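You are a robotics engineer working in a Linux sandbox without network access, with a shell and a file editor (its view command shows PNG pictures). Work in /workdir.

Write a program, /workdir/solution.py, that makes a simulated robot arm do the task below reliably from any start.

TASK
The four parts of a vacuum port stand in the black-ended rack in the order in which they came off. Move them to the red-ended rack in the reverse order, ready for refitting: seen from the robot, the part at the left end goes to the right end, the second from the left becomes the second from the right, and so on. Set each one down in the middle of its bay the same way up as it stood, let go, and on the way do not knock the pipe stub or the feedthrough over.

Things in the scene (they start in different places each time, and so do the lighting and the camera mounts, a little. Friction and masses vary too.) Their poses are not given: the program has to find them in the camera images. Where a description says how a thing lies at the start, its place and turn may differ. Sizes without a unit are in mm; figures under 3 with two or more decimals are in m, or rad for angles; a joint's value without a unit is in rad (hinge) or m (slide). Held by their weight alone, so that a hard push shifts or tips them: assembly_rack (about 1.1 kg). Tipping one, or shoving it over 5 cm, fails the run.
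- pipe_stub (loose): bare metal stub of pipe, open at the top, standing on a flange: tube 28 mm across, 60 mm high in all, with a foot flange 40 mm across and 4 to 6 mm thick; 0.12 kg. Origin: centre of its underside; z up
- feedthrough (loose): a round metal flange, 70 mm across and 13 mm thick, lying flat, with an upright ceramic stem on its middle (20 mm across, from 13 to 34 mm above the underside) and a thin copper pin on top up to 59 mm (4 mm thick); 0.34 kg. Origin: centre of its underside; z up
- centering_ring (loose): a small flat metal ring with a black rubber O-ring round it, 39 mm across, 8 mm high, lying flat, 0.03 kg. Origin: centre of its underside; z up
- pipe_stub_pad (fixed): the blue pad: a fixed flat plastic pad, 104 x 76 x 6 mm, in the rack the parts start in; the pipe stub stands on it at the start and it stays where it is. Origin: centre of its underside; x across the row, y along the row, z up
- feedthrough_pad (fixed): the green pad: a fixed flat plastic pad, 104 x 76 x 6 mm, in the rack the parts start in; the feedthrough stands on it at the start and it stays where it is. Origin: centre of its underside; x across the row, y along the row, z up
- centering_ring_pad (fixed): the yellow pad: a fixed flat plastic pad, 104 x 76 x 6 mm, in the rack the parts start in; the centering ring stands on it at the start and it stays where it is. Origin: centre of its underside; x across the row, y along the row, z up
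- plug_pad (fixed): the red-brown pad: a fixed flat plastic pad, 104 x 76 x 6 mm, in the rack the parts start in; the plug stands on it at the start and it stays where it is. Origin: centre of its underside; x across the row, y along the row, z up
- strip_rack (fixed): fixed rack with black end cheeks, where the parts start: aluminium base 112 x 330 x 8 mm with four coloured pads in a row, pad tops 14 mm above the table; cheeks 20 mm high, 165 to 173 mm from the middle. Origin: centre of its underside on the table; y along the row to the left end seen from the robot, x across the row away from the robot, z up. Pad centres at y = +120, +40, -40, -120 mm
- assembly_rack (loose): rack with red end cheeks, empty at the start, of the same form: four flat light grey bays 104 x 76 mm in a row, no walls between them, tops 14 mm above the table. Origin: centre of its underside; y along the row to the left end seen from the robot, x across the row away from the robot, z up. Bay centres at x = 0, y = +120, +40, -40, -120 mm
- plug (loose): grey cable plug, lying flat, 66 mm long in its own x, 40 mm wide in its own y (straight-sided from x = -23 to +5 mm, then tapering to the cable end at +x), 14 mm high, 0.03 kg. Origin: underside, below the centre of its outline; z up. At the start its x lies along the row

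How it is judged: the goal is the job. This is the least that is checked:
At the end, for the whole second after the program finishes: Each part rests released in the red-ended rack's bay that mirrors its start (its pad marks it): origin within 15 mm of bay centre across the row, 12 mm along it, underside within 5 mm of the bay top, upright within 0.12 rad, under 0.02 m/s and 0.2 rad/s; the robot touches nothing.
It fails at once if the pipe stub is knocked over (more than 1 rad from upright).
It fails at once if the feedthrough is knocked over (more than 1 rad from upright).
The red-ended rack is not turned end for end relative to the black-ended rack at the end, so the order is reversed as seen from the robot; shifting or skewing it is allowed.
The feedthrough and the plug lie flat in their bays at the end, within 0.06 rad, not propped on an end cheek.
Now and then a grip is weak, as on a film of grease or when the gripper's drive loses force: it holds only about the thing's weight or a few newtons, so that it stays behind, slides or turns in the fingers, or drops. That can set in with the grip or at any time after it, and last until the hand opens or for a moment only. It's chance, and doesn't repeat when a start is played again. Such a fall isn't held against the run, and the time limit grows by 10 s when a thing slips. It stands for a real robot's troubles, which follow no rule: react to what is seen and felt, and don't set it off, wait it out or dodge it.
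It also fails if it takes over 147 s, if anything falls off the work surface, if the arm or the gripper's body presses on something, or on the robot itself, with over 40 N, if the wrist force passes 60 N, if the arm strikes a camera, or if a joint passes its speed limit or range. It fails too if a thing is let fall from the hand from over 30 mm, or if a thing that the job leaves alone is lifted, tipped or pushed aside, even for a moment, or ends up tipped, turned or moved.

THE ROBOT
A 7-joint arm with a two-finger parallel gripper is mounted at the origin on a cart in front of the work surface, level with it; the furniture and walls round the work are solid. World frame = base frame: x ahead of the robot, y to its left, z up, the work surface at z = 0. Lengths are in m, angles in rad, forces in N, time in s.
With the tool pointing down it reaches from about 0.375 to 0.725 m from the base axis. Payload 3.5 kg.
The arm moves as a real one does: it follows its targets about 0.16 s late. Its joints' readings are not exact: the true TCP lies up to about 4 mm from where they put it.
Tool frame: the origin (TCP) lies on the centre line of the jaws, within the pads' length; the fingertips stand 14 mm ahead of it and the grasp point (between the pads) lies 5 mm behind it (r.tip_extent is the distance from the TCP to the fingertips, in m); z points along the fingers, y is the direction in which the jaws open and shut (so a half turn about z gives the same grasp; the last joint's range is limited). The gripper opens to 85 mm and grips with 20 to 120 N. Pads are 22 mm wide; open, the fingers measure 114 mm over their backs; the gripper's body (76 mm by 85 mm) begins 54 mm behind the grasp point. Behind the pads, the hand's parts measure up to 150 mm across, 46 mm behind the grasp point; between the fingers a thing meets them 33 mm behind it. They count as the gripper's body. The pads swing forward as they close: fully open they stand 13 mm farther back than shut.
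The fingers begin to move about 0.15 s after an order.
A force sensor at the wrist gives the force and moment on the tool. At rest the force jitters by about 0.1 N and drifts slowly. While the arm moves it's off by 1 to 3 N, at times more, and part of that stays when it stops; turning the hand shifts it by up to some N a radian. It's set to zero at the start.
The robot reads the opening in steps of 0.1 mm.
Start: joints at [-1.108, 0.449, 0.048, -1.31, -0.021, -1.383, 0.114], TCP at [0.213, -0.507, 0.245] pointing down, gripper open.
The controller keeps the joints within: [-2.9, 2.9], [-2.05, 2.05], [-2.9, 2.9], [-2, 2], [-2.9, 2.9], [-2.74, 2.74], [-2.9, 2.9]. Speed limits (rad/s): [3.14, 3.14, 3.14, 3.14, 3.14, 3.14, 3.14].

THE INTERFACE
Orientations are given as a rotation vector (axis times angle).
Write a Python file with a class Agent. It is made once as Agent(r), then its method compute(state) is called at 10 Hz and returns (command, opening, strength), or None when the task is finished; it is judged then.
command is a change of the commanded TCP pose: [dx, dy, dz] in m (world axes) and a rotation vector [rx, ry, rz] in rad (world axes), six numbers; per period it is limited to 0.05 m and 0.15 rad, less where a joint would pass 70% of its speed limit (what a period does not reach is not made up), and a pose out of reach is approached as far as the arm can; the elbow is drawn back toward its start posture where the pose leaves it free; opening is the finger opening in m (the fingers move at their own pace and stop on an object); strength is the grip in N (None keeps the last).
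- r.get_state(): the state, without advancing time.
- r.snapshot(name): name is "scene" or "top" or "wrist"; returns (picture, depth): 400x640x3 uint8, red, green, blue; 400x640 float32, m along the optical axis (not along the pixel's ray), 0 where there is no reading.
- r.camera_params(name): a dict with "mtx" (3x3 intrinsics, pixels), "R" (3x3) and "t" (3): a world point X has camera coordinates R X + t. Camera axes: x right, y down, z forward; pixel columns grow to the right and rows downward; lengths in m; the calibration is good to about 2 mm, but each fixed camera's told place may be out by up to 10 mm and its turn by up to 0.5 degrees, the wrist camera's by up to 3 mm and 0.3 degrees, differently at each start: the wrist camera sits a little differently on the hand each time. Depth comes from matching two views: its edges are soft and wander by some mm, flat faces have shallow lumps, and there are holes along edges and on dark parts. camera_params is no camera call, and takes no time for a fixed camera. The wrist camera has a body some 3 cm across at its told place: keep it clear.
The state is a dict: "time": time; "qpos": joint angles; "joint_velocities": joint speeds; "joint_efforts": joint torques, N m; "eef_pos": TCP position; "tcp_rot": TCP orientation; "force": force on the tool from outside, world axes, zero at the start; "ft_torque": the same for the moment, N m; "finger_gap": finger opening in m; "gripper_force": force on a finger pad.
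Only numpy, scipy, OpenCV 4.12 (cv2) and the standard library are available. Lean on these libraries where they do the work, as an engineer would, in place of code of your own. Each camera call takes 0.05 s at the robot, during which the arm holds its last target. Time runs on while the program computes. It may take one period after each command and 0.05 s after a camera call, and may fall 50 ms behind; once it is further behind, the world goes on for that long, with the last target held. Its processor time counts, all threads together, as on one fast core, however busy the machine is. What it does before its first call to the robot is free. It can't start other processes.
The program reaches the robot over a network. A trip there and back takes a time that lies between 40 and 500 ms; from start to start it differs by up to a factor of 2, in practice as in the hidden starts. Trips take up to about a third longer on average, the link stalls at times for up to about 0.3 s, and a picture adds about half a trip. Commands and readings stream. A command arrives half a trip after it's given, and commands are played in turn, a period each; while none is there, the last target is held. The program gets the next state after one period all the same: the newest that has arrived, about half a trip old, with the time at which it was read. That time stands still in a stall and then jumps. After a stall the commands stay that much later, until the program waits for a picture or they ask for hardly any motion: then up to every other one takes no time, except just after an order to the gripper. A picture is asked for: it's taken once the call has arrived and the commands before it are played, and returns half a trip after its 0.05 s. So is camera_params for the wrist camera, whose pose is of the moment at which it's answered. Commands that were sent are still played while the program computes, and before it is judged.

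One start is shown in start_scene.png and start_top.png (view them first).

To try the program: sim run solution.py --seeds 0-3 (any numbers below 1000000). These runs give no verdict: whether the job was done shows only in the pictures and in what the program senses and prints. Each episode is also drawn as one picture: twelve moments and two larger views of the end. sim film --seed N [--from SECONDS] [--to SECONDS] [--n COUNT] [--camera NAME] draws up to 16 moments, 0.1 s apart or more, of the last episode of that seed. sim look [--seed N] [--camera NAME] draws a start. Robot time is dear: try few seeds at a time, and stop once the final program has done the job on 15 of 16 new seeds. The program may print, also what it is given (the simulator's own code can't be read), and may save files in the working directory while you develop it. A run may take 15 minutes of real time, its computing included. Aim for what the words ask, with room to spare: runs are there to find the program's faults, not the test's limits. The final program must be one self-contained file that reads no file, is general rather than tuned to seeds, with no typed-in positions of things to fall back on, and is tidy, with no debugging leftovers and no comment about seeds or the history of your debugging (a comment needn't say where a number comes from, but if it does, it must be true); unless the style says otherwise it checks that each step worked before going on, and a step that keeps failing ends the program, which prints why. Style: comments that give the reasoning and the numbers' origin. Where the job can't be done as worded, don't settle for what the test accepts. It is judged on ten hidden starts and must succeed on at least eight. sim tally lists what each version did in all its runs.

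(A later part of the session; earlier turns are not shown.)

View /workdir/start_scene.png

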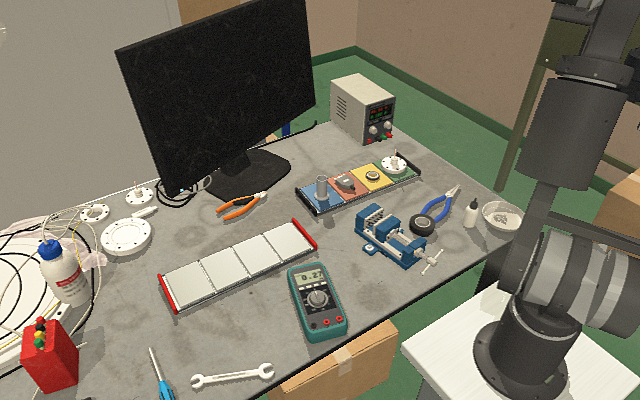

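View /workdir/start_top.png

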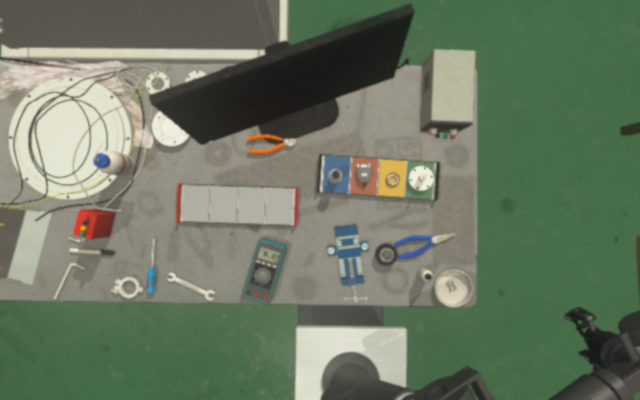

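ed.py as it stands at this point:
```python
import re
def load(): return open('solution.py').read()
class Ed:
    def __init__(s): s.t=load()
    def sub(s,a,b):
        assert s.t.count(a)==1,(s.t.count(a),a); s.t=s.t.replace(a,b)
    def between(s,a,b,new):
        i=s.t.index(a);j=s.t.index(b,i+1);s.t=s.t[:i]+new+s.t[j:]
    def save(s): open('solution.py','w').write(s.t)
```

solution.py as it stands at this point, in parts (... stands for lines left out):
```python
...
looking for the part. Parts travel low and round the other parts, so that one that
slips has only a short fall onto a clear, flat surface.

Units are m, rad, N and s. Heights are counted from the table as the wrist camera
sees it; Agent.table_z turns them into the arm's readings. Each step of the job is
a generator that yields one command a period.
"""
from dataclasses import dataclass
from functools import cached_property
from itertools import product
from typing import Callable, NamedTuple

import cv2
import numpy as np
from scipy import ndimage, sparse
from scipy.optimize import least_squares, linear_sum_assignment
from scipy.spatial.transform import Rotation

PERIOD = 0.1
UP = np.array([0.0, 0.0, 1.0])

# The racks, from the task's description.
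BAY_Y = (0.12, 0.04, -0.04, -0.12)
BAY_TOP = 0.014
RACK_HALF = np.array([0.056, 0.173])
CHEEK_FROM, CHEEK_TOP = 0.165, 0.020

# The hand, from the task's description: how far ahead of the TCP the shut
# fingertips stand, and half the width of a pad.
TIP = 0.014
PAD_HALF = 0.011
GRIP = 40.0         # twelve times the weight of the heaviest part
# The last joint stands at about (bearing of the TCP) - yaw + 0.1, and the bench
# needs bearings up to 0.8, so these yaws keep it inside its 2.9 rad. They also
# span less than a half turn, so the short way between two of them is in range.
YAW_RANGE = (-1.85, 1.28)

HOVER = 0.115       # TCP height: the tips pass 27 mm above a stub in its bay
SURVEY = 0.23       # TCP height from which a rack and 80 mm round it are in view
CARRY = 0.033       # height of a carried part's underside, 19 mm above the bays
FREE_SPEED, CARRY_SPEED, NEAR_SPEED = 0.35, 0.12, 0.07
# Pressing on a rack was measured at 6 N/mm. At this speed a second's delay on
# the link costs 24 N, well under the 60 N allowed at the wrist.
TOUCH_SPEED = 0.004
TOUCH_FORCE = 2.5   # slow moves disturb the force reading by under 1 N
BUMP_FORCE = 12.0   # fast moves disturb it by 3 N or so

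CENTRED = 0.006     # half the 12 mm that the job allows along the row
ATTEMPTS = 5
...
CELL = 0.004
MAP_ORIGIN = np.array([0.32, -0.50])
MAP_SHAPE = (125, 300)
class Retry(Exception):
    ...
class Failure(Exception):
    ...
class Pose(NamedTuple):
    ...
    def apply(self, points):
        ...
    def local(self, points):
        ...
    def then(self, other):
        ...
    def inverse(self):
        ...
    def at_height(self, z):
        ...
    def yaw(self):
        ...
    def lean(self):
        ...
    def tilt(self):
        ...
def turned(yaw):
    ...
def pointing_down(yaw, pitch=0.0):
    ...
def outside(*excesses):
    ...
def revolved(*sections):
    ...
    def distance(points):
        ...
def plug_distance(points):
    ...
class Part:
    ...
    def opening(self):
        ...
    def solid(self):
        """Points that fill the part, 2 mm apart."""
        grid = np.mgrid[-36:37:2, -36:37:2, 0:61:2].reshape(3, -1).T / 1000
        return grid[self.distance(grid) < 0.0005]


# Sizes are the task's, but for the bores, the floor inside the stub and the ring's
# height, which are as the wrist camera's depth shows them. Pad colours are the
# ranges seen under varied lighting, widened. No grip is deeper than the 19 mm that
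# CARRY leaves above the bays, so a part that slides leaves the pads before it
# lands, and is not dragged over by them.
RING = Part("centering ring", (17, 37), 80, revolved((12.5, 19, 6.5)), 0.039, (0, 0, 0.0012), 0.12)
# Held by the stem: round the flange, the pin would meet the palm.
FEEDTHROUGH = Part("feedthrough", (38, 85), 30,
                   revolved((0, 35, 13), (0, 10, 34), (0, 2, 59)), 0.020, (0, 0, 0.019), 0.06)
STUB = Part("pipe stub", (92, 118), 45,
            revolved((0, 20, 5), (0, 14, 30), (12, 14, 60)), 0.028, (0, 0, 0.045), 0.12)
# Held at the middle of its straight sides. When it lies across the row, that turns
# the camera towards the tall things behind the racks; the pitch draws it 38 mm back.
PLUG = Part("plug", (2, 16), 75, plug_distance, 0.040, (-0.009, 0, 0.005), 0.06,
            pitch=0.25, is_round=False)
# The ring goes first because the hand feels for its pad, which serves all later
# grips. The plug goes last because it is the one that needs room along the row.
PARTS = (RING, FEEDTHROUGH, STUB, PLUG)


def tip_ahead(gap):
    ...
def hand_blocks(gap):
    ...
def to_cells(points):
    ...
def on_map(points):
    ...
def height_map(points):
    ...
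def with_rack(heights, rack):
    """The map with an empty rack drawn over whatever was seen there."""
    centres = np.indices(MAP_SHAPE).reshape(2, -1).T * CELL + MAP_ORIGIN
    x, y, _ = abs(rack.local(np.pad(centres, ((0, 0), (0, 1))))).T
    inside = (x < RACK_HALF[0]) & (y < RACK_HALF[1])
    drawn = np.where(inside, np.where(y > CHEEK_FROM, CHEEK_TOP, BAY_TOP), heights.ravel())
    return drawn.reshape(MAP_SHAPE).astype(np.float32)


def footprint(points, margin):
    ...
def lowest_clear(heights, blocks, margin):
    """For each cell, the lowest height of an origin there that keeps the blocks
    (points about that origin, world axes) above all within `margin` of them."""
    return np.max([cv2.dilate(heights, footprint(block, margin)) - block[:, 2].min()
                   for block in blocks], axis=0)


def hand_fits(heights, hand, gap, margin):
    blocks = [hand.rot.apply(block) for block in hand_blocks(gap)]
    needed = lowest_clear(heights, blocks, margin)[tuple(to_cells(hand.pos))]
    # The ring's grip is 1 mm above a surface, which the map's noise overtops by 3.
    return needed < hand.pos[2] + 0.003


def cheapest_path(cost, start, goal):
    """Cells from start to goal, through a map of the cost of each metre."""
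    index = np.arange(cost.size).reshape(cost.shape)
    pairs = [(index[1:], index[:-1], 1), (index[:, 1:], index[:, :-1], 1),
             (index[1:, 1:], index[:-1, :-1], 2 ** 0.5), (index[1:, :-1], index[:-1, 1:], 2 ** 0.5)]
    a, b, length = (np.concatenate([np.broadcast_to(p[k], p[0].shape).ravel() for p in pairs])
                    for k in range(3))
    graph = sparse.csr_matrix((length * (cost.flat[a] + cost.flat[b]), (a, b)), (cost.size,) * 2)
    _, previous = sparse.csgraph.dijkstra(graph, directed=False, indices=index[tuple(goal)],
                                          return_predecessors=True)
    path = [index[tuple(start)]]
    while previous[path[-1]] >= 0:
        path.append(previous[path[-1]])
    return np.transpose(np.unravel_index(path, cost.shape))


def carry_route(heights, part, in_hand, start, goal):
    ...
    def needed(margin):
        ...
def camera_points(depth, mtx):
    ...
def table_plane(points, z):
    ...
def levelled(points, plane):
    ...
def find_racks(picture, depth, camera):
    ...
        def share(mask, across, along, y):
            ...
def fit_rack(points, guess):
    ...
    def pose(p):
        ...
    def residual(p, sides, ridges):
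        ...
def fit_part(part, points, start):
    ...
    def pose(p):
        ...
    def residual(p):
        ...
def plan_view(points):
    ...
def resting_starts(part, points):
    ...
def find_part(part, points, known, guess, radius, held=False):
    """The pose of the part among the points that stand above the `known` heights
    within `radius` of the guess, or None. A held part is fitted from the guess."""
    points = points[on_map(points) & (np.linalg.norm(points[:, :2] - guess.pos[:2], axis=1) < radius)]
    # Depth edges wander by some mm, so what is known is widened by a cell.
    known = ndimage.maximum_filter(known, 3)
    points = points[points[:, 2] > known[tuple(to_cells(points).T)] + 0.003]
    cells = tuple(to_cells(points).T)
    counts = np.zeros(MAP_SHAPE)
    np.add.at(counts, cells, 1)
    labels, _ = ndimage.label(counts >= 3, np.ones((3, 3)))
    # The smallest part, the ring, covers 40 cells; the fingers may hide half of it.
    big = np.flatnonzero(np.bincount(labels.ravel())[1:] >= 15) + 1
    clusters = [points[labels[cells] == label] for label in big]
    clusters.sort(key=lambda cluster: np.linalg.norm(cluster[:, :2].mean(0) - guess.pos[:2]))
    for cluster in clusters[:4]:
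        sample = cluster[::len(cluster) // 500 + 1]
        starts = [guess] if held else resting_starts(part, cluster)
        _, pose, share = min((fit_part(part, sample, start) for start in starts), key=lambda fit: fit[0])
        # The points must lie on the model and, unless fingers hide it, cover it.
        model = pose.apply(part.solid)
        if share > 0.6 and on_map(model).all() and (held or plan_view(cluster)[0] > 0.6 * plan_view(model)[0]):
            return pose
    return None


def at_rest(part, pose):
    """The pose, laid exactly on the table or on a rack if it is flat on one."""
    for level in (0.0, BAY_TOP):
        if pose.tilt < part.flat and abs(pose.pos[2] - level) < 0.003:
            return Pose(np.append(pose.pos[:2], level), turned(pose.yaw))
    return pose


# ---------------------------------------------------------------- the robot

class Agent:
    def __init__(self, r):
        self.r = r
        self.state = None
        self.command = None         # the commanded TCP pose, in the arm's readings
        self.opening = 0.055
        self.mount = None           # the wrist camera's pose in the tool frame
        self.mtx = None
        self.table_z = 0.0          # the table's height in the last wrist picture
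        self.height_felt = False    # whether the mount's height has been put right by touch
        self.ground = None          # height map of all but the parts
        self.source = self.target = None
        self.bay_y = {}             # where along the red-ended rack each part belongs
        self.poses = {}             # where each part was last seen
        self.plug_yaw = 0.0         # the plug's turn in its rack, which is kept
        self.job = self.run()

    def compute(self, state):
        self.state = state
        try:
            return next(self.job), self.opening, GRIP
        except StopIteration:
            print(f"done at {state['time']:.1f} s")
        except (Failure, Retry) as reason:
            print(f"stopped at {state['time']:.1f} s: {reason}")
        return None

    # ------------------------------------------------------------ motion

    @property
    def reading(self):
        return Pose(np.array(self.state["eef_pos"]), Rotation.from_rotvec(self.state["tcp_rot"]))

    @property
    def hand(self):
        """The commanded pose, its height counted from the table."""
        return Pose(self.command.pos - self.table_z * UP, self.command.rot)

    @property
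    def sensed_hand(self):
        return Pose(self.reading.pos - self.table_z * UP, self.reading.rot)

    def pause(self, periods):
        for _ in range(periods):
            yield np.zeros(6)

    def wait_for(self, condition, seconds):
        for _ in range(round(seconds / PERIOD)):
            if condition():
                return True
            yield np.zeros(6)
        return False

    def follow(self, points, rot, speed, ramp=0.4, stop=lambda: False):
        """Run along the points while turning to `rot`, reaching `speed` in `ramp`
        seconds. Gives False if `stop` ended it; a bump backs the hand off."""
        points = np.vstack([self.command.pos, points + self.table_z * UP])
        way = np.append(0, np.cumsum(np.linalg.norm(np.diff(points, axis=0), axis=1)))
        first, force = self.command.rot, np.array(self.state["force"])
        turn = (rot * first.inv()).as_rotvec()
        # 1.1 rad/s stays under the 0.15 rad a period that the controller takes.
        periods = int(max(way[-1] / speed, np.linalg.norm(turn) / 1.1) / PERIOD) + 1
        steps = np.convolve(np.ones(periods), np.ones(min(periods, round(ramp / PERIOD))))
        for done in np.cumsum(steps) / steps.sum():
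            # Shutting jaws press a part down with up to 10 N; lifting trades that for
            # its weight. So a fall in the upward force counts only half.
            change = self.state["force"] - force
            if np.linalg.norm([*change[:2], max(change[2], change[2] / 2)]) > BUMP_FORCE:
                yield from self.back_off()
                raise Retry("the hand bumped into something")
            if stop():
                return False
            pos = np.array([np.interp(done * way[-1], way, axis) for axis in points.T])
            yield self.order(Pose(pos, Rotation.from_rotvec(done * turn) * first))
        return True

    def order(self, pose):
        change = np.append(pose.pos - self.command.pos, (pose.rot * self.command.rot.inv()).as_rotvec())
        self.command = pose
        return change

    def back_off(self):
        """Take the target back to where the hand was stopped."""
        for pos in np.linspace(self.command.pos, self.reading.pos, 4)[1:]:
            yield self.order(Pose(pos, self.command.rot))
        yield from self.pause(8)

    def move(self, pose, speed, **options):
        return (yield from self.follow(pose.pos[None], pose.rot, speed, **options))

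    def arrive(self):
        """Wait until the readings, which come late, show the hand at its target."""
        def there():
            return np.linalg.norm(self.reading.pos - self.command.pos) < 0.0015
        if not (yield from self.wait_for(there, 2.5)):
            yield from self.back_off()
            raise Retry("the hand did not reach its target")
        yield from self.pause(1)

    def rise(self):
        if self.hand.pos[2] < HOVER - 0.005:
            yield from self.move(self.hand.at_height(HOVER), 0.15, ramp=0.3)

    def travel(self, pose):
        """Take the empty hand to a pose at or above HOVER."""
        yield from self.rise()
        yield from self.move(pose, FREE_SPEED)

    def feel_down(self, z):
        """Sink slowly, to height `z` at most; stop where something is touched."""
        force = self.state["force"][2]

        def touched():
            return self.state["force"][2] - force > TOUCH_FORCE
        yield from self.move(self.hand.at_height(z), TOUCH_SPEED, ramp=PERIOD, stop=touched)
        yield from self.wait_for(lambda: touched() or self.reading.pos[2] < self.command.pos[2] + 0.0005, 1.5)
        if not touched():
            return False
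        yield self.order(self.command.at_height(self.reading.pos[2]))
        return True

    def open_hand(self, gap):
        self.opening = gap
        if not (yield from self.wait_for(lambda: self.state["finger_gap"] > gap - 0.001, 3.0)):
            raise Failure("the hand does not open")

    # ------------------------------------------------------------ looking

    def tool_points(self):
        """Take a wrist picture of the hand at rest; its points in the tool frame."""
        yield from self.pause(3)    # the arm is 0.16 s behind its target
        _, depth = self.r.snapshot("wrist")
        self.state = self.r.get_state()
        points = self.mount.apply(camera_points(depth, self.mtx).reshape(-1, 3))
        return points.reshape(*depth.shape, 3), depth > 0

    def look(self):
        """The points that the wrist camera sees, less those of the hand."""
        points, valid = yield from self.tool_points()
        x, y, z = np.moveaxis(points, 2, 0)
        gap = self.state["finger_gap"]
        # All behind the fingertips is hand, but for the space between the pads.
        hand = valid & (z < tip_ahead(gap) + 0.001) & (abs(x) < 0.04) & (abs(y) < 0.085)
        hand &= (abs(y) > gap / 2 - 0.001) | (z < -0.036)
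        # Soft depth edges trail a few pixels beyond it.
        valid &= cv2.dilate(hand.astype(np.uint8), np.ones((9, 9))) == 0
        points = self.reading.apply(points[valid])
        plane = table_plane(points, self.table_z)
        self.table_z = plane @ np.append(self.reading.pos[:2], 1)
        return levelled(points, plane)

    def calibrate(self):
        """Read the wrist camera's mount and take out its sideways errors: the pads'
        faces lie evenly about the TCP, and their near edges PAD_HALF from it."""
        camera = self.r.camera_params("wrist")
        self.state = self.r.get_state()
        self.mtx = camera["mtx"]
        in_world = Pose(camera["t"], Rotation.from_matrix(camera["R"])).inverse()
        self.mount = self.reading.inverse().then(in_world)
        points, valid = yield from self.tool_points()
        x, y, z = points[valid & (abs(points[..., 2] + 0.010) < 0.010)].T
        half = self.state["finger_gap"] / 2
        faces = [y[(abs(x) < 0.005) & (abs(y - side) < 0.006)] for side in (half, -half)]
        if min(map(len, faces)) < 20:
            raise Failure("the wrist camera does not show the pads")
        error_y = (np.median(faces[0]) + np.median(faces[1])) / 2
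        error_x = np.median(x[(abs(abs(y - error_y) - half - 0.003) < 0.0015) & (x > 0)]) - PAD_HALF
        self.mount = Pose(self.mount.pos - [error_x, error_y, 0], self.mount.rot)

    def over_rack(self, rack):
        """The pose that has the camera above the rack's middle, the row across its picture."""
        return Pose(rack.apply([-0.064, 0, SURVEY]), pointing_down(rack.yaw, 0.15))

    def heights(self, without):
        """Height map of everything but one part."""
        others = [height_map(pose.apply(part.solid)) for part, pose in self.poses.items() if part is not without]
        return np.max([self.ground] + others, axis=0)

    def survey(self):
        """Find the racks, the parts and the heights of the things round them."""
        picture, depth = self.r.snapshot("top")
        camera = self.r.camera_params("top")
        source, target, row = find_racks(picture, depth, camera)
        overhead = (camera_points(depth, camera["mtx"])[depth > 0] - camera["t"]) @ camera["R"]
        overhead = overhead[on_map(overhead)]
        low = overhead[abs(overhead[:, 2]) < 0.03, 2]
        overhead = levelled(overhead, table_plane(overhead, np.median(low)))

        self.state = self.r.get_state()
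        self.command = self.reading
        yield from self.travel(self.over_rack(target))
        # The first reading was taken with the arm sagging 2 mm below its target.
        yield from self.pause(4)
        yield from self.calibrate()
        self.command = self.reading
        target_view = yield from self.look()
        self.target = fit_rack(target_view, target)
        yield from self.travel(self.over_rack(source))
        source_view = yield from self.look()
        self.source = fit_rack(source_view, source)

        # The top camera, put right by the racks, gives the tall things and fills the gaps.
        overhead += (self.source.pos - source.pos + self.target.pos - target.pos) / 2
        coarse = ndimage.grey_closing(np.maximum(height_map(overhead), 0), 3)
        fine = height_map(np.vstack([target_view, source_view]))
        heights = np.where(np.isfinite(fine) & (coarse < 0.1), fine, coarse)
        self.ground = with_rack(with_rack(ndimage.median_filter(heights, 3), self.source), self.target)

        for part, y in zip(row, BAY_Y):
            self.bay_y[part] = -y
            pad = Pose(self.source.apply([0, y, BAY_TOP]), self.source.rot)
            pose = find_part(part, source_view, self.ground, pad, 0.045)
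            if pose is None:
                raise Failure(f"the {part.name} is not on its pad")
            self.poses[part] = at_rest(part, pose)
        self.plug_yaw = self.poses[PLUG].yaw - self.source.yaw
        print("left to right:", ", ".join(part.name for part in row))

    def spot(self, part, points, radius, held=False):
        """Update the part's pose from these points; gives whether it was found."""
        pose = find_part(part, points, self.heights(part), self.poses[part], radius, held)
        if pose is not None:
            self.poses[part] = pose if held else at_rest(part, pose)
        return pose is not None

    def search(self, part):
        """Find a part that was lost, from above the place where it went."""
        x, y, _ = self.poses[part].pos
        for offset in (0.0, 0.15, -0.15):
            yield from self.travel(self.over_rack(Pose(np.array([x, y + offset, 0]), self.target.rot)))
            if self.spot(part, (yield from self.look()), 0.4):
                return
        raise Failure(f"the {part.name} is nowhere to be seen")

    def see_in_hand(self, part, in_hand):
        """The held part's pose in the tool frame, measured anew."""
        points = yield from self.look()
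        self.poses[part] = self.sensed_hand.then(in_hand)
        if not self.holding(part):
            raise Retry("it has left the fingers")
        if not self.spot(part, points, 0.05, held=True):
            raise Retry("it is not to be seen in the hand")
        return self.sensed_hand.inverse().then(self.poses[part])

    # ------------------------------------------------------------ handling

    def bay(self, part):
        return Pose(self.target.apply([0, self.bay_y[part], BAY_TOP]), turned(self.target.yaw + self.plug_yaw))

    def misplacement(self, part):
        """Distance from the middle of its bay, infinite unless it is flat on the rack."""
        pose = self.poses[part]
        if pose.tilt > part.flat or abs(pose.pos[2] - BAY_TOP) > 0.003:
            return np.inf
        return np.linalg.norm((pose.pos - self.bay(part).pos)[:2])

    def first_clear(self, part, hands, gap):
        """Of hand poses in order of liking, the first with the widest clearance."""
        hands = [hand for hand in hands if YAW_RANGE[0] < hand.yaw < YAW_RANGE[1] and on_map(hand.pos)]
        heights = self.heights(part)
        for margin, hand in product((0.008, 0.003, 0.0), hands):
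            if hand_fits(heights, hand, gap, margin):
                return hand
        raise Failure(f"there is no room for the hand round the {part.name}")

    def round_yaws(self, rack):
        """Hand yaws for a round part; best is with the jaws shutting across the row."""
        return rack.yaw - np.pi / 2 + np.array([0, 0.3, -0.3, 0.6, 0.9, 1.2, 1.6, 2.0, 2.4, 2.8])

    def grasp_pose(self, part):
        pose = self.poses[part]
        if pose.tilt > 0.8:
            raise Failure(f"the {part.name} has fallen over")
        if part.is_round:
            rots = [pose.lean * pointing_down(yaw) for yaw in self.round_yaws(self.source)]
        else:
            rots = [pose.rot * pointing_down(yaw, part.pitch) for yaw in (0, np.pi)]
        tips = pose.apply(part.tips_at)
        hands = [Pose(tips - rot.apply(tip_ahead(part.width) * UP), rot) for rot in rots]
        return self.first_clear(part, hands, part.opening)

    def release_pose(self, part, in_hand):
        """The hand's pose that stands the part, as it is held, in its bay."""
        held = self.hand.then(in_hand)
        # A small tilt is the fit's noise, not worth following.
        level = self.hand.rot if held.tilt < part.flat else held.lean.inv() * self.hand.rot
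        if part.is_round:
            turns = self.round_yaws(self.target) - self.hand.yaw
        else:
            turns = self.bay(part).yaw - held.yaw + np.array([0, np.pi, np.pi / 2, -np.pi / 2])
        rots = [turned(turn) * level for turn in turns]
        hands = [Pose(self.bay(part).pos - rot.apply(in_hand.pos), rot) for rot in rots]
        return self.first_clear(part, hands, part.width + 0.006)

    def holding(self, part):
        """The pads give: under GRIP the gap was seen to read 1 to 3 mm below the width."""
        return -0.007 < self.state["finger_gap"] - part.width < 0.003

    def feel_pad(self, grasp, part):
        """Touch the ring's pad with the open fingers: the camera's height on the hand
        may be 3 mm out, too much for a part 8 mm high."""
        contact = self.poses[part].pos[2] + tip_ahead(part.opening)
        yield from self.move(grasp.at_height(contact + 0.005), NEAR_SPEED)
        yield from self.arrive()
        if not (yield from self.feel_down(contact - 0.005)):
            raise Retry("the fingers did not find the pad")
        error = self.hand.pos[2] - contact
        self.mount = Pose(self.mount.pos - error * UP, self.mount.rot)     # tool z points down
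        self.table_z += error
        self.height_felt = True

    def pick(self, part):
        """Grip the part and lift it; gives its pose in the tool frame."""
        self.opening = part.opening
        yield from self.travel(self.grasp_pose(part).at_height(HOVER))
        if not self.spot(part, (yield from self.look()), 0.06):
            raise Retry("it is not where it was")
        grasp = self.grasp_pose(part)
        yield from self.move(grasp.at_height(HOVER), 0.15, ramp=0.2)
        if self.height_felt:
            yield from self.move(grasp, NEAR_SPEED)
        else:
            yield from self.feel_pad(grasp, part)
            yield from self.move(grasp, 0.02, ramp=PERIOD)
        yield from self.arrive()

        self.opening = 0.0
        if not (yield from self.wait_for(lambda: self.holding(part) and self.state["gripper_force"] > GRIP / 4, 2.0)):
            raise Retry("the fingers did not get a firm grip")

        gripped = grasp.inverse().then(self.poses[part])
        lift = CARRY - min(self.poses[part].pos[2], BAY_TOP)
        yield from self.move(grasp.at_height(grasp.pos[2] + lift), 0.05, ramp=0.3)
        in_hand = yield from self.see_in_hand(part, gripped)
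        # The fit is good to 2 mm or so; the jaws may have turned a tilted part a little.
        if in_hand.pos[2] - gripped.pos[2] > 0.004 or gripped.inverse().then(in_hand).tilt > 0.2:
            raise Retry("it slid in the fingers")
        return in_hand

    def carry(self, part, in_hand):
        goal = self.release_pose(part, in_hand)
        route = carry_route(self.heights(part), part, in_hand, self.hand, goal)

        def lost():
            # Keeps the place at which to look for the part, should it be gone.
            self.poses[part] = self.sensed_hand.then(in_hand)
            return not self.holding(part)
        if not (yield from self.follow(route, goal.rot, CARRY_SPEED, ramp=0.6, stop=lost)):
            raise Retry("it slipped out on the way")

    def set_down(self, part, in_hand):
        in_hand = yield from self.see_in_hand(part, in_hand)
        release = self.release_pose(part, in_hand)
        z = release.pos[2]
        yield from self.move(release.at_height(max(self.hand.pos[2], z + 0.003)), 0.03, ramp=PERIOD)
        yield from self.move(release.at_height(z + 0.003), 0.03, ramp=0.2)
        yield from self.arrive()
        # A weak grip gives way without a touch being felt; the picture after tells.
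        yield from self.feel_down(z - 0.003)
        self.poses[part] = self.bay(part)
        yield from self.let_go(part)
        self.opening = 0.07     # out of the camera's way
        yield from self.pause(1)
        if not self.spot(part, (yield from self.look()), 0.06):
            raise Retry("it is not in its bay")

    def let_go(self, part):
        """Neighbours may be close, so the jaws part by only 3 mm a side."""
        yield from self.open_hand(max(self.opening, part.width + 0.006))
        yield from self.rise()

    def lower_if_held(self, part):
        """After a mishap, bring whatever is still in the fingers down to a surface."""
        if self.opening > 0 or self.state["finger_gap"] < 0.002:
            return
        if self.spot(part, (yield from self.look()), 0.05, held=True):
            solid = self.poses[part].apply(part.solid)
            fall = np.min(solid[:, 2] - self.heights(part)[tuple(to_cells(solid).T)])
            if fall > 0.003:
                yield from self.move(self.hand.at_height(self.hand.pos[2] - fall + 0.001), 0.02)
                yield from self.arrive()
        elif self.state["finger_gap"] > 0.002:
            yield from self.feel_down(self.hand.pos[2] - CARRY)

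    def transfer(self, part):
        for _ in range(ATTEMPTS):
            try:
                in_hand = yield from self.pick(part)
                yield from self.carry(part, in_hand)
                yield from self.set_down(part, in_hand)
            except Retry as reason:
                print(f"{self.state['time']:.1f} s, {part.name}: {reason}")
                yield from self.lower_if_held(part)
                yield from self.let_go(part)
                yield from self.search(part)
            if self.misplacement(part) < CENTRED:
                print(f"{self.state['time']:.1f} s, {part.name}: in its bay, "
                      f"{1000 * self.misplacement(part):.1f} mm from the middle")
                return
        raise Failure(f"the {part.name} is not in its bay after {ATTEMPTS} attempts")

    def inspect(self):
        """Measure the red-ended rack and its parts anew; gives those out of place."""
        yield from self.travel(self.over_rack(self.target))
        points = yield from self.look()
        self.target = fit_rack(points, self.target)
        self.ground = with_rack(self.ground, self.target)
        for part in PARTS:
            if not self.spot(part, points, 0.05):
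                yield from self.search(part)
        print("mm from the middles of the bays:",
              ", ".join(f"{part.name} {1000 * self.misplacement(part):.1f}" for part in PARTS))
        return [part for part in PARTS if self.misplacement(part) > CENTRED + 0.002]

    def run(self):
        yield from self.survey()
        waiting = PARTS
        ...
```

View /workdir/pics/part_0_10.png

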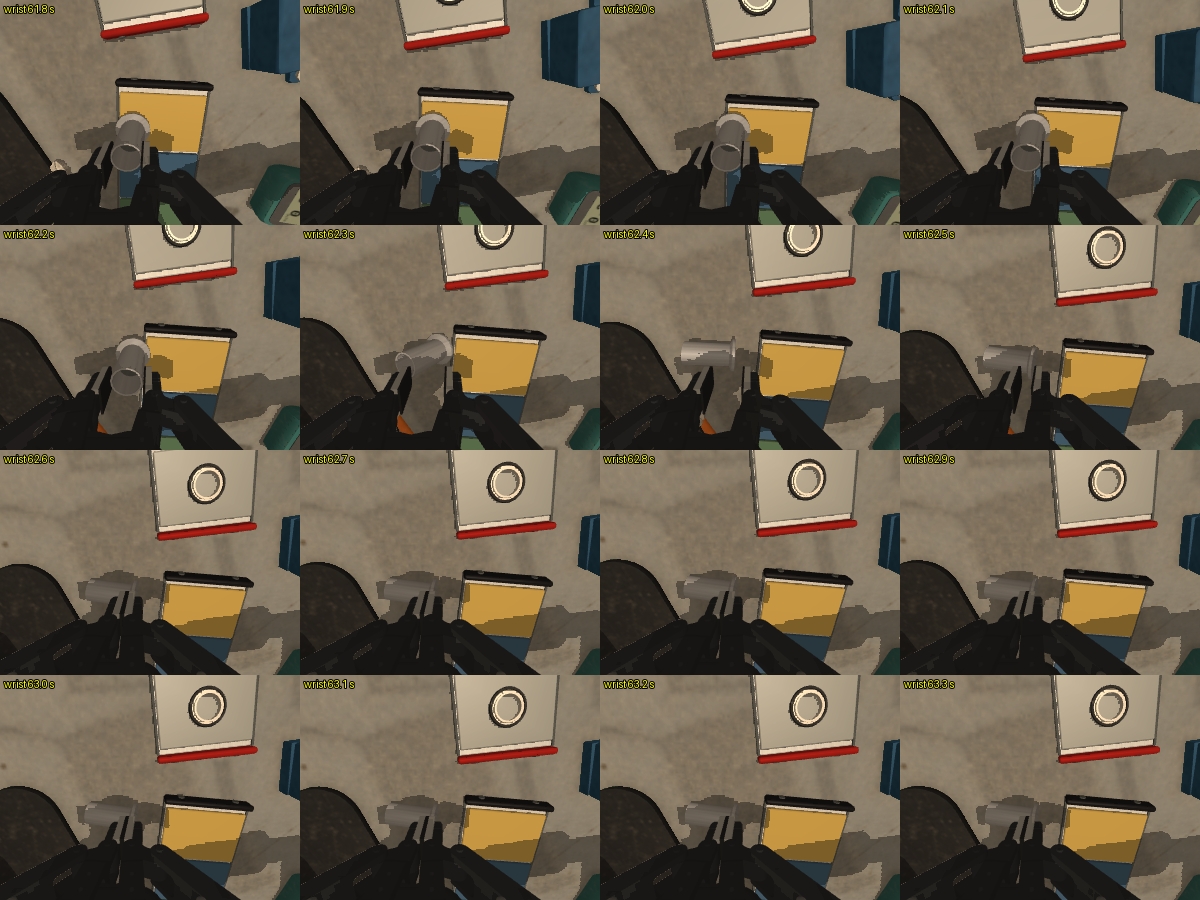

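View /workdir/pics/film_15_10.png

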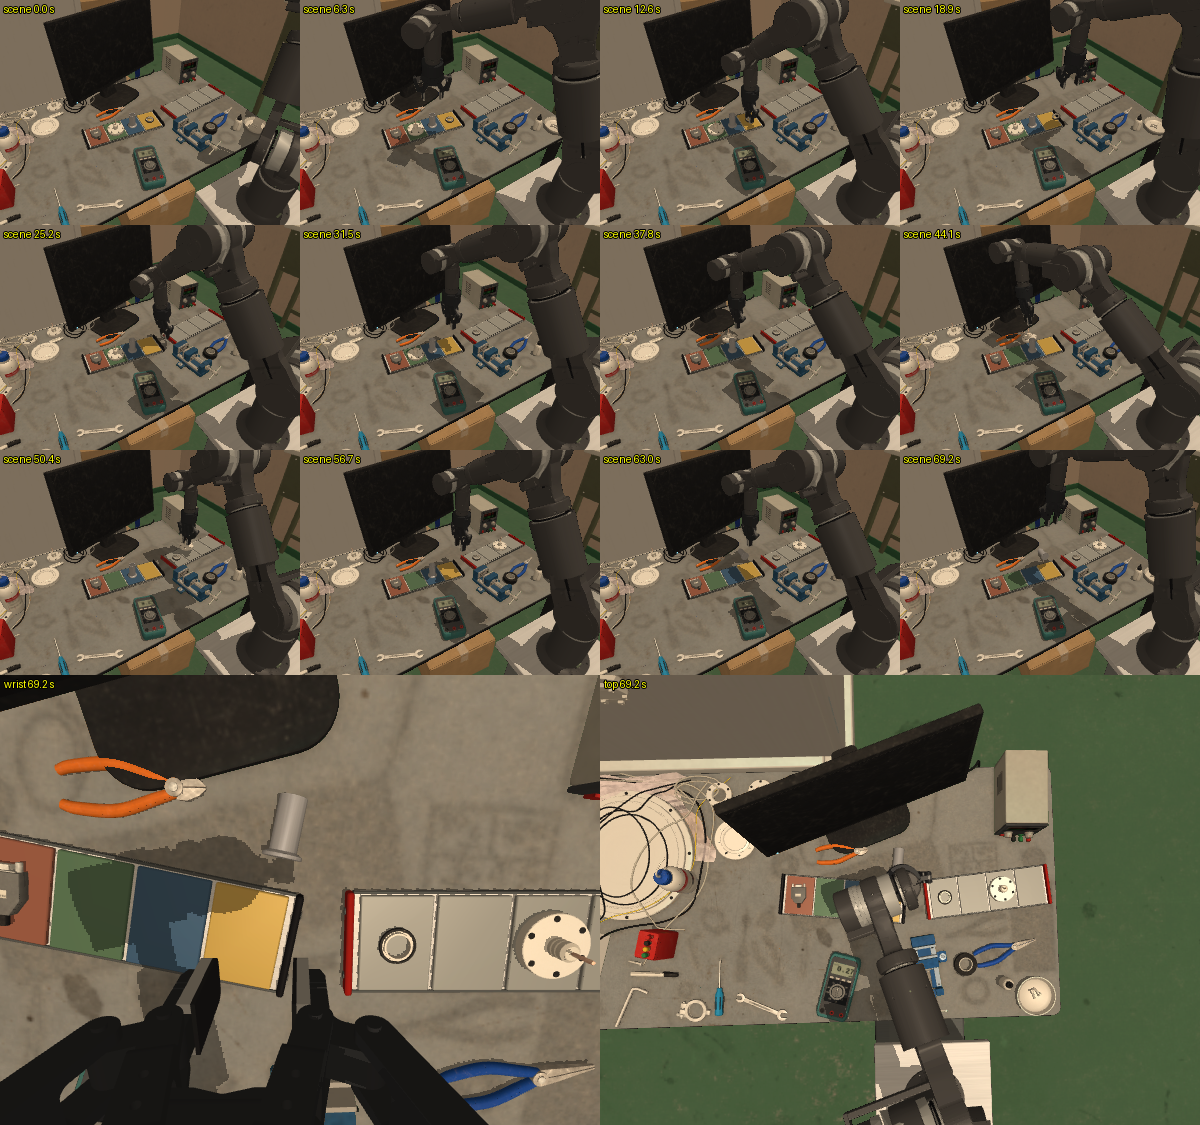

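```bash
cd /workdir; cat > e4.py <<'E'
from ed import *
e=Ed()
e.sub('from dataclasses','from contextlib import suppress\nfrom dataclasses')
e.sub('(-0.009, 0, 0.005), 0.06','(-0.006, 0, 0.005), 0.06')
e.sub('''# Held at the middle of its straight sides. When it lies across the row, that turns
# the camera towards the tall things behind the racks; the pitch draws it 38 mm back.''','''# Held by its straight sides, near its centre of area. When it lies across the row,
# that turns the camera towards the tall things behind the racks; the pitch draws the
# camera 38 mm back from them.''')
e.sub('FREE_SPEED, CARRY_SPEED, NEAR_SPEED = 0.35,','FREE_SPEED, CARRY_SPEED, NEAR_SPEED = 0.30,')
e.sub('''BAY_TOP = 0.014
''','''BAY_TOP, BAY_HALF_ACROSS, BASE_TOP = 0.014, 0.052, 0.008
''')
e.sub('''    drawn = np.where(inside, np.where(y > CHEEK_FROM, CHEEK_TOP, BAY_TOP), heights.ravel())
''','''    tops = np.select([y > CHEEK_FROM, x < BAY_HALF_ACROSS], [CHEEK_TOP, BAY_TOP], BASE_TOP)
    drawn = np.where(inside, tops, heights.ravel())
''')
e.between('def hand_fits','def cheapest_path','''def hand_clearance(heights, hand, gap):
    """The least sideways room between the hand and the things in the map."""
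    cells = np.argwhere(np.isfinite(heights))
    cells = cells[np.linalg.norm(cells * CELL + MAP_ORIGIN - hand.pos[:2], axis=1) < 0.3]
    # The ring's grip is 1 mm above a surface, so 3 mm are allowed for the map's noise.
    tops = np.column_stack([cells * CELL + MAP_ORIGIN, heights[tuple(cells.T)] - 0.003])
    # Each cell stands for a solid column.
    columns = np.vstack([tops] + [tops[tops[:, 2] > down] - down * UP for down in np.arange(0.02, 0.5, 0.02)])
    x, y, z = hand.local(columns).T
    room = 1.0
    for block in hand_blocks(gap):
        low, high = block.min(0), block.max(0)
        level = (z > low[2]) & (z < high[2])
        room = outside(np.maximum(low[0] - x[level], x[level] - high[0]), abs(y[level]) - high[1]).min(initial=room)
    return room


''')
e.sub('''        # The points must lie on the model and, unless fingers hide it, cover it.
        model = pose.apply(part.solid)
        if share > 0.6 and on_map(model).all() and (held or plan_view(cluster)[0] > 0.6 * plan_view(model)[0]):
            return pose''','''        model = pose.apply(part.solid)
        if share < 0.6 or not on_map(model).all() or model[:, 2].min() < -0.005:
            continue
        # A held part, which the fingers half hide, cannot have gone far and still be
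        # held; any other must be covered by its points.
        if held and np.linalg.norm(pose.pos - guess.pos) < 0.03:
            return pose
        if not held and plan_view(cluster)[0] > 0.6 * plan_view(model)[0]:
            return pose''')
e.sub('''        self.plug_yaw = 0.0 ''','''        self.in_hand = None         # the gripped part's pose in the tool frame
        self.plug_yaw = 0.0 ''')
e.sub('''        yield from self.pause(3)    # the arm is 0.16 s behind its target
''','''        yield from self.pause(5)    # the arm is 0.16 s late, and then sways a little
''')
e.sub('''        points, valid = yield from self.tool_points()
        x, y, z = np.moveaxis''','''        points, valid = yield from self.tool_points()
        # The controller drops what it cannot do in a period: count on from where the
        # hand is, unless it holds something and may be pressed off its target.
        if self.opening > 0 and np.linalg.norm(self.reading.pos - self.command.pos) > 0.003:
            self.command = self.reading
        x, y, z = np.moveaxis''')
e.between('    def spot(','    # ------------------------------------------------------------ handling','''    def spot(self, part, points, radius):
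        """Update a resting part's pose from these points; gives whether it was found."""
        pose = find_part(part, points, self.heights(part), self.poses[part], radius)
        if pose is not None:
            self.poses[part] = at_rest(part, pose)
        return pose is not None

    def spot_in_hand(self, part):
        """Measure anew how the part sits in the fingers; gives whether it was seen there."""
        points = yield from self.look()
        pose = find_part(part, points, self.heights(part), self.sensed_hand.then(self.in_hand), 0.05, held=True)
        if pose is not None:
            self.poses[part], self.in_hand = pose, self.sensed_hand.inverse().then(pose)
        return pose is not None

    def search(self, part):
        """Find a lost part: from above the place where it went, then from above the racks."""
        for place in (Pose(self.poses[part].pos * [1, 1, 0], self.target.rot), self.source, self.target):
            yield from self.travel(self.over_rack(place))
            if self.spot(part, (yield from self.look()), 1.0):
                return
        raise Failure(f"the {part.name} is nowhere to be seen")

''')
e.between('    def first_clear','    def feel_pad','''    def first_clear(self, part, hands, gap):
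        """Of hand poses in order of liking, the first with 8 mm of room, which covers
        the errors of sight; failing that the roomiest, or None if none has any."""
        heights = self.heights(part)
        best, most = None, 0.0
        for hand in hands:
            if YAW_RANGE[0] < hand.yaw < YAW_RANGE[1]:
                room = hand_clearance(heights, hand, gap)
                if room > 0.008:
                    return hand
                if room > most:
                    best, most = hand, room
        return best

    def round_yaws(self, rack):
        """Hand yaws for a round part; best is with the jaws shutting across the row."""
        return rack.yaw - np.pi / 2 + np.array(sorted(np.arange(-2, 16) * 0.2, key=abs))

    def grasp_pose(self, part):
        pose = self.poses[part]
        if pose.tilt > 0.8:
            raise Failure(f"the {part.name} has fallen over")
        if part.is_round:
            rots = [pose.lean * pointing_down(yaw) for yaw in self.round_yaws(self.source)]
        else:
            rots = [pose.rot * pointing_down(yaw, part.pitch) for yaw in (0, np.pi)]
        tips = pose.apply(part.tips_at)
        hands = [Pose(tips - rot.apply(tip_ahead(part.width) * UP), rot) for rot in rots]
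        # In a tight spot the jaws open by only 4 mm a side.
        for gap in (part.opening, part.width + 0.008):
            if (hand := self.first_clear(part, hands, gap)) is not None:
                return hand, gap
        raise Failure(f"there is no room for the hand round the {part.name}")

    def release_pose(self, part):
        """The hand's pose that stands the part, as it is held, in its bay."""
        held = self.hand.then(self.in_hand)
        # A small tilt is the fit's noise, not worth following.
        level = self.hand.rot if held.tilt < part.flat else held.lean.inv() * self.hand.rot
        # Rather than swing the arm's wrist far out, put it down and grip it again.
        if -level.apply(UP)[2] < np.cos(part.pitch + 0.2):
            raise Retry("it has turned in the fingers")
        if part.is_round:
            turns = self.round_yaws(self.target) - self.hand.yaw
        else:
            turns = self.bay(part).yaw - held.yaw + np.array([0, np.pi, np.pi / 2, -np.pi / 2])
        rots = [turned(turn) * level for turn in turns]
        hands = [Pose(self.bay(part).pos - rot.apply(self.in_hand.pos), rot) for rot in rots]
        if (hand := self.first_clear(part, hands, part.width + RELEASE)) is None:
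            raise Retry("held like this, there is no room for the hand at its bay")
        return hand

    def holding(self, part):
        """The pads give: under GRIP the gap was seen to read 1 to 3 mm below the width."""
        return -0.007 < self.state["finger_gap"] - part.width < 0.003

    def check_hold(self, part):
        seen = yield from self.spot_in_hand(part)
        if not self.holding(part):
            raise Retry("it has left the fingers")
        if not seen:
            raise Retry("it is not to be seen in the hand")

''')
e.sub('contact = self.poses[part].pos[2] + tip_ahead(part.opening)','contact = self.poses[part].pos[2] + tip_ahead(self.opening)')
e.between('    def pick','    def inspect','''    def pick(self, part):
        """Grip the part, lift it, and see that it came along."""
        grasp, self.opening = self.grasp_pose(part)
        yield from self.travel(grasp.at_height(HOVER))
        if not self.spot(part, (yield from self.look()), 0.06):
            raise Retry("it is not where it was")
        grasp, self.opening = self.grasp_pose(part)
        # Come in along the part's own axis, from above the pin that stands 40 mm over its grip.
        above = Pose(grasp.pos + 0.042 * self.poses[part].rot.apply(UP), grasp.rot)
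        yield from self.move(above, 0.15, ramp=0.3)
        if self.height_felt:
            yield from self.move(grasp, NEAR_SPEED, ramp=0.3)
        else:
            yield from self.feel_pad(grasp, part)
            yield from self.move(grasp, 0.02, ramp=PERIOD)
        yield from self.arrive()

        self.opening = 0.0
        self.in_hand = gripped = grasp.inverse().then(self.poses[part])
        firm = yield from self.wait_for(lambda: self.holding(part) and self.state["gripper_force"] > GRIP / 4, 2.0)
        if not firm:
            raise Retry("the fingers did not get a firm grip")

        lift = CARRY - min(self.poses[part].pos[2], BAY_TOP)
        yield from self.move(grasp.at_height(grasp.pos[2] + lift), 0.05, ramp=0.3)
        yield from self.check_hold(part)
        # In a sound grip the fits agree to about 1 mm in height and 0.05 rad.
        if self.in_hand.pos[2] - gripped.pos[2] > 0.004 or gripped.inverse().then(self.in_hand).tilt > 0.2:
            raise Retry("it slid in the fingers")

    def carry(self, part):
        goal = self.release_pose(part)
        route = carry_route(self.heights(part), part, self.in_hand, self.hand, goal)

        def lost():
            # Keeps the place at which to look for the part, should it be gone.
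            self.poses[part] = self.sensed_hand.then(self.in_hand)
            return not self.holding(part)
        if not (yield from self.follow(route, goal.rot, CARRY_SPEED, ramp=0.6, stop=lost)):
            raise Retry("it slipped out on the way")

    def set_down(self, part):
        """Stand the part in its bay, let go, and see where it stands."""
        yield from self.check_hold(part)
        release = self.release_pose(part)
        z = release.pos[2]
        yield from self.move(release.at_height(max(self.hand.pos[2], z + 0.003)), 0.03, ramp=PERIOD)
        yield from self.move(release.at_height(z + 0.003), 0.03, ramp=0.2)
        yield from self.arrive()
        # A weak grip gives way without a touch being felt; the picture after tells.
        yield from self.feel_down(z - 0.003)
        self.poses[part] = self.bay(part)
        yield from self.let_go(part)
        self.opening = 0.07     # out of the camera's way
        if not self.spot(part, (yield from self.look()), 0.06):
            raise Retry("it is not in its bay")

    def let_go(self, part):
        yield from self.open_hand(max(self.opening, part.width + RELEASE))
        yield from self.rise()

    def lower_if_held(self, part):
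        """After a mishap, bring whatever is still in the fingers down to a surface."""
        if self.opening > 0:
            return
        seen = yield from self.spot_in_hand(part)
        # By now empty fingers have shut; on the feedthrough's pin they would read 2 mm.
        if self.state["finger_gap"] < 0.001:
            return
        fall = CARRY
        if seen:
            solid = self.poses[part].apply(part.solid)
            fall = np.min(solid[:, 2] - self.heights(part)[tuple(to_cells(solid).T)])
        if fall < 0.003:
            return
        bottom = self.hand.pos[2] - fall
        # A bump here only says that it is down.
        with suppress(Retry):
            if seen and fall > 0.006:
                yield from self.move(self.hand.at_height(bottom + 0.006), 0.02)
                yield from self.arrive()
            yield from self.feel_down(bottom - 0.002)

    def transfer(self, part):
        for _ in range(ATTEMPTS):
            try:
                yield from self.pick(part)
                yield from self.carry(part)
                yield from self.set_down(part)
            except Retry as reason:
                print(f"{self.state['time']:.1f} s, {part.name}: {reason}")
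                yield from self.lower_if_held(part)
                yield from self.let_go(part)
                yield from self.search(part)
            if self.misplacement(part) < CENTRED:
                print(f"{self.state['time']:.1f} s, {part.name}: in its bay, "
                      f"{1000 * self.misplacement(part):.1f} mm from the middle")
                return
        raise Failure(f"the {part.name} is not in its bay after {ATTEMPTS} attempts")

''')
e.sub('''# The last joint stands''','''RELEASE = 0.006     # neighbours may be close, so to let go the jaws part by 3 mm a side
# The last joint stands''')
e.save()
E
python3 e4.py
python3 - <<'E'
t=open('/workdir/tail_log.py').read()
i=t.index('    def spot(');j=t.index('    def compute')
t=t[:i]+'''    def _note(s,part,held,ok,g):
        p=s.poses[part];s._fits.append((s.state['time'],len(s._shots)-1,part.name,held,ok,g.pos,p.pos,p.rot.as_rotvec(),p.tilt,s.bay(part).pos))
    def spot(s,part,points,radius):
        g=s.poses[part];ok=_A.spot(s,part,points,radius);s._note(part,False,ok,g);return ok
    def spot_in_hand(s,part):
        g=s.hand.then(s.in_hand);ok=yield from _A.spot_in_hand(s,part);s._note(part,True,ok,g);return ok
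'''+t[j:]
open('/workdir/tail_log.py','w').write(t)
t=open('/workdir/tail_drop.py').read().replace(',in_hand','').replace("            yield c\n","            yield c\n        if part is RING:\n            yield from s.pause(4);s.r.snapshot('top');s.r.snapshot('scene');s.r.camera_params('scene')\n")
open('/workdir/tail_drop.py','w').write(t)
E
cat solution.py tail_log.py tail_drop.py > drop.py; sim run drop.py --seeds 12-14
```

```text
seed 12: ran (106.83 s, 1.34 s of it while the program computed)
  peaks (forces smoothed over 0.04 s; joint_speed as a share of its limit): {'wrist_N': 37.02, 'joint_speed': 0.34}
  printed:
    left to right: pipe stub, feedthrough, centering ring, plug
    INJECT centering ring 20.0 [0.619 0.142 0.044]
    20.4 s, centering ring: it slipped out on the way
    38.2 s, centering ring: in its bay, 0.7 mm from the middle
    INJECT feedthrough 45.9 [0.666 0.066 0.062]
    46.5 s, feedthrough: it slipped out on the way
    64.2 s, feedthrough: in its bay, 0.5 mm from the middle
    INJECT pipe stub 71.2 [0.54  0.189 0.088]
    72.2 s, pipe stub: it has left the fingers
    76.2 s, pipe stub: in its bay, 1.2 mm from the middle
    INJECT plug 82.8 [ 0.563 -0.234  0.047]
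    83.0 s, plug: it slipped out on the way
    103.8 s, plug: in its bay, 1.0 mm from the middle
    mm from the middles of the bays: centering ring 2.0, feedthrough 1.3, pipe stub 2.8, plug 2.7
    done at 105.2 s
    log 1799223049
seed 13: stopped at 139.36 s: the program stopped with an error, or used up its computing time (139.36 s, 1.65 s of it while the program computed)
  peaks (forces smoothed over 0.04 s; joint_speed as a share of its limit): {'wrist_N': 12.48, 'joint_speed': 0.51}
  printed:
    Traceback (most recent call last):
      File "/workdir/drop.py", line 1001, in compute
        c=_B.compute(s,st)
      File "/workdir/drop.py", line 981, in compute
        _pk.dump(dict(shots=s._shots,cams=s._cams,log=s._log,fits=s._fits,ground=s.ground,mount=s.mount,src=s.source,tgt=s.target) | {k:(v.pos,v.rot.as_rotvec()) for k,v in dict(mount=s.mount,src=s.source,tgt=s.target).items() if v} | {'shots':[x[:3]+((x[3].pos,x[3].rot.as_rotvec()) if x[3] else None,)+x[4:] for x in s._shots]},open('data/r_%d.pkl'%int(_tm.time()*1000),'wb'))
        ~~~~~~~~^^^^^^^^^^^^^^^^^^^^^^^^^^^^^^^^^^^^^^^^^^^^^^^^^^^^^^^^^^^^^^^^^^^^^^^^^^^^^^^^^^^^^^^^^^^^^^^^^^^^^^^^^^^^^^^^^^^^^^^^^^^^^^^^^^^^^^^^^^^^^^^^^^^^^^^^^^^^^^^^^^^^^^^^^^^^^^^^^^^^^^^^^^^^^^^^^^^^^^^^^^^^^^^^^^^^^^^^^^^^^^^^^^^^^^^^^^^^^^^^^^^^^^^^^^^^^^^^^^^^^^^^^^^^^^^^^^^^^^^^^^^^^^^^^^^^^^^^^^^^^^^^^^^^^^^^^^^^^^^^^^^^^^^^^^^^^^^^^^^^^^^^^^^^^^^^^^^^^^^^^^
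    OSError: [Errno 27] File too large
    left to right: pipe stub, feedthrough, centering ring, plug
    INJECT centering ring 21.0 [0.516 0.039 0.045]
    21.4 s, centering ring: it slipped out on the way
    40.0 s, centering ring: in its bay, 1.0 mm from the middle
    45.4 s, feedthrough: it slid in the fingers
    INJECT feedthrough 60.2 [0.5   0.092 0.062]
    60.8 s, feedthrough: it slipped out on the way
    78.4 s, feedthrough: in its bay, 0.6 mm from the middle
    INJECT pipe stub 83.9 [0.596 0.012 0.088]
    84.3 s, pipe stub: it slipped out on the way
    100.1 s, pipe stub: in its bay, 0.4 mm from the middle
    INJECT plug 108.4 [ 0.604 -0.009  0.047]
    108.8 s, plug: it slipped out on the way
    117.4 s, plug: it slid in the fingers
    137.8 s, plug: in its bay, 1.3 mm from the middle
    mm from the middles of the bays: centering ring 1.1, feedthrough 1.0, pipe stub 1.3, plug 0.7
    done at 139.2 s
seed 14: ran (75.03 s, 1.09 s of it while the program computed)
  peaks (forces smoothed over 0.04 s; joint_speed as a share of its limit): {'wrist_N': 12.78, 'joint_speed': 0.36}
  printed:
    left to right: pipe stub, centering ring, feedthrough, plug
    INJECT centering ring 17.9 [0.64  0.03  0.044]
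    18.3 s, centering ring: it slipped out on the way
    36.7 s, centering ring: in its bay, 1.0 mm from the middle
    INJECT feedthrough 43.6 [ 0.639 -0.021  0.063]
    44.1 s, feedthrough: it slipped out on the way
    63.4 s, feedthrough: in its bay, 0.4 mm from the middle
    INJECT pipe stub 69.2 [0.56  0.07  0.087]
    69.5 s, pipe stub: it slipped out on the way
    stopped at 73.3 s: the pipe stub has fallen over
    log 1799222946
seed 12 drawn, picture: /workdir/pics/film_18_12.png
seed 13 drawn, picture: /workdir/pics/film_18_13.png
seed 14 drawn, picture: /workdir/pics/film_18_14.png
3 run
```

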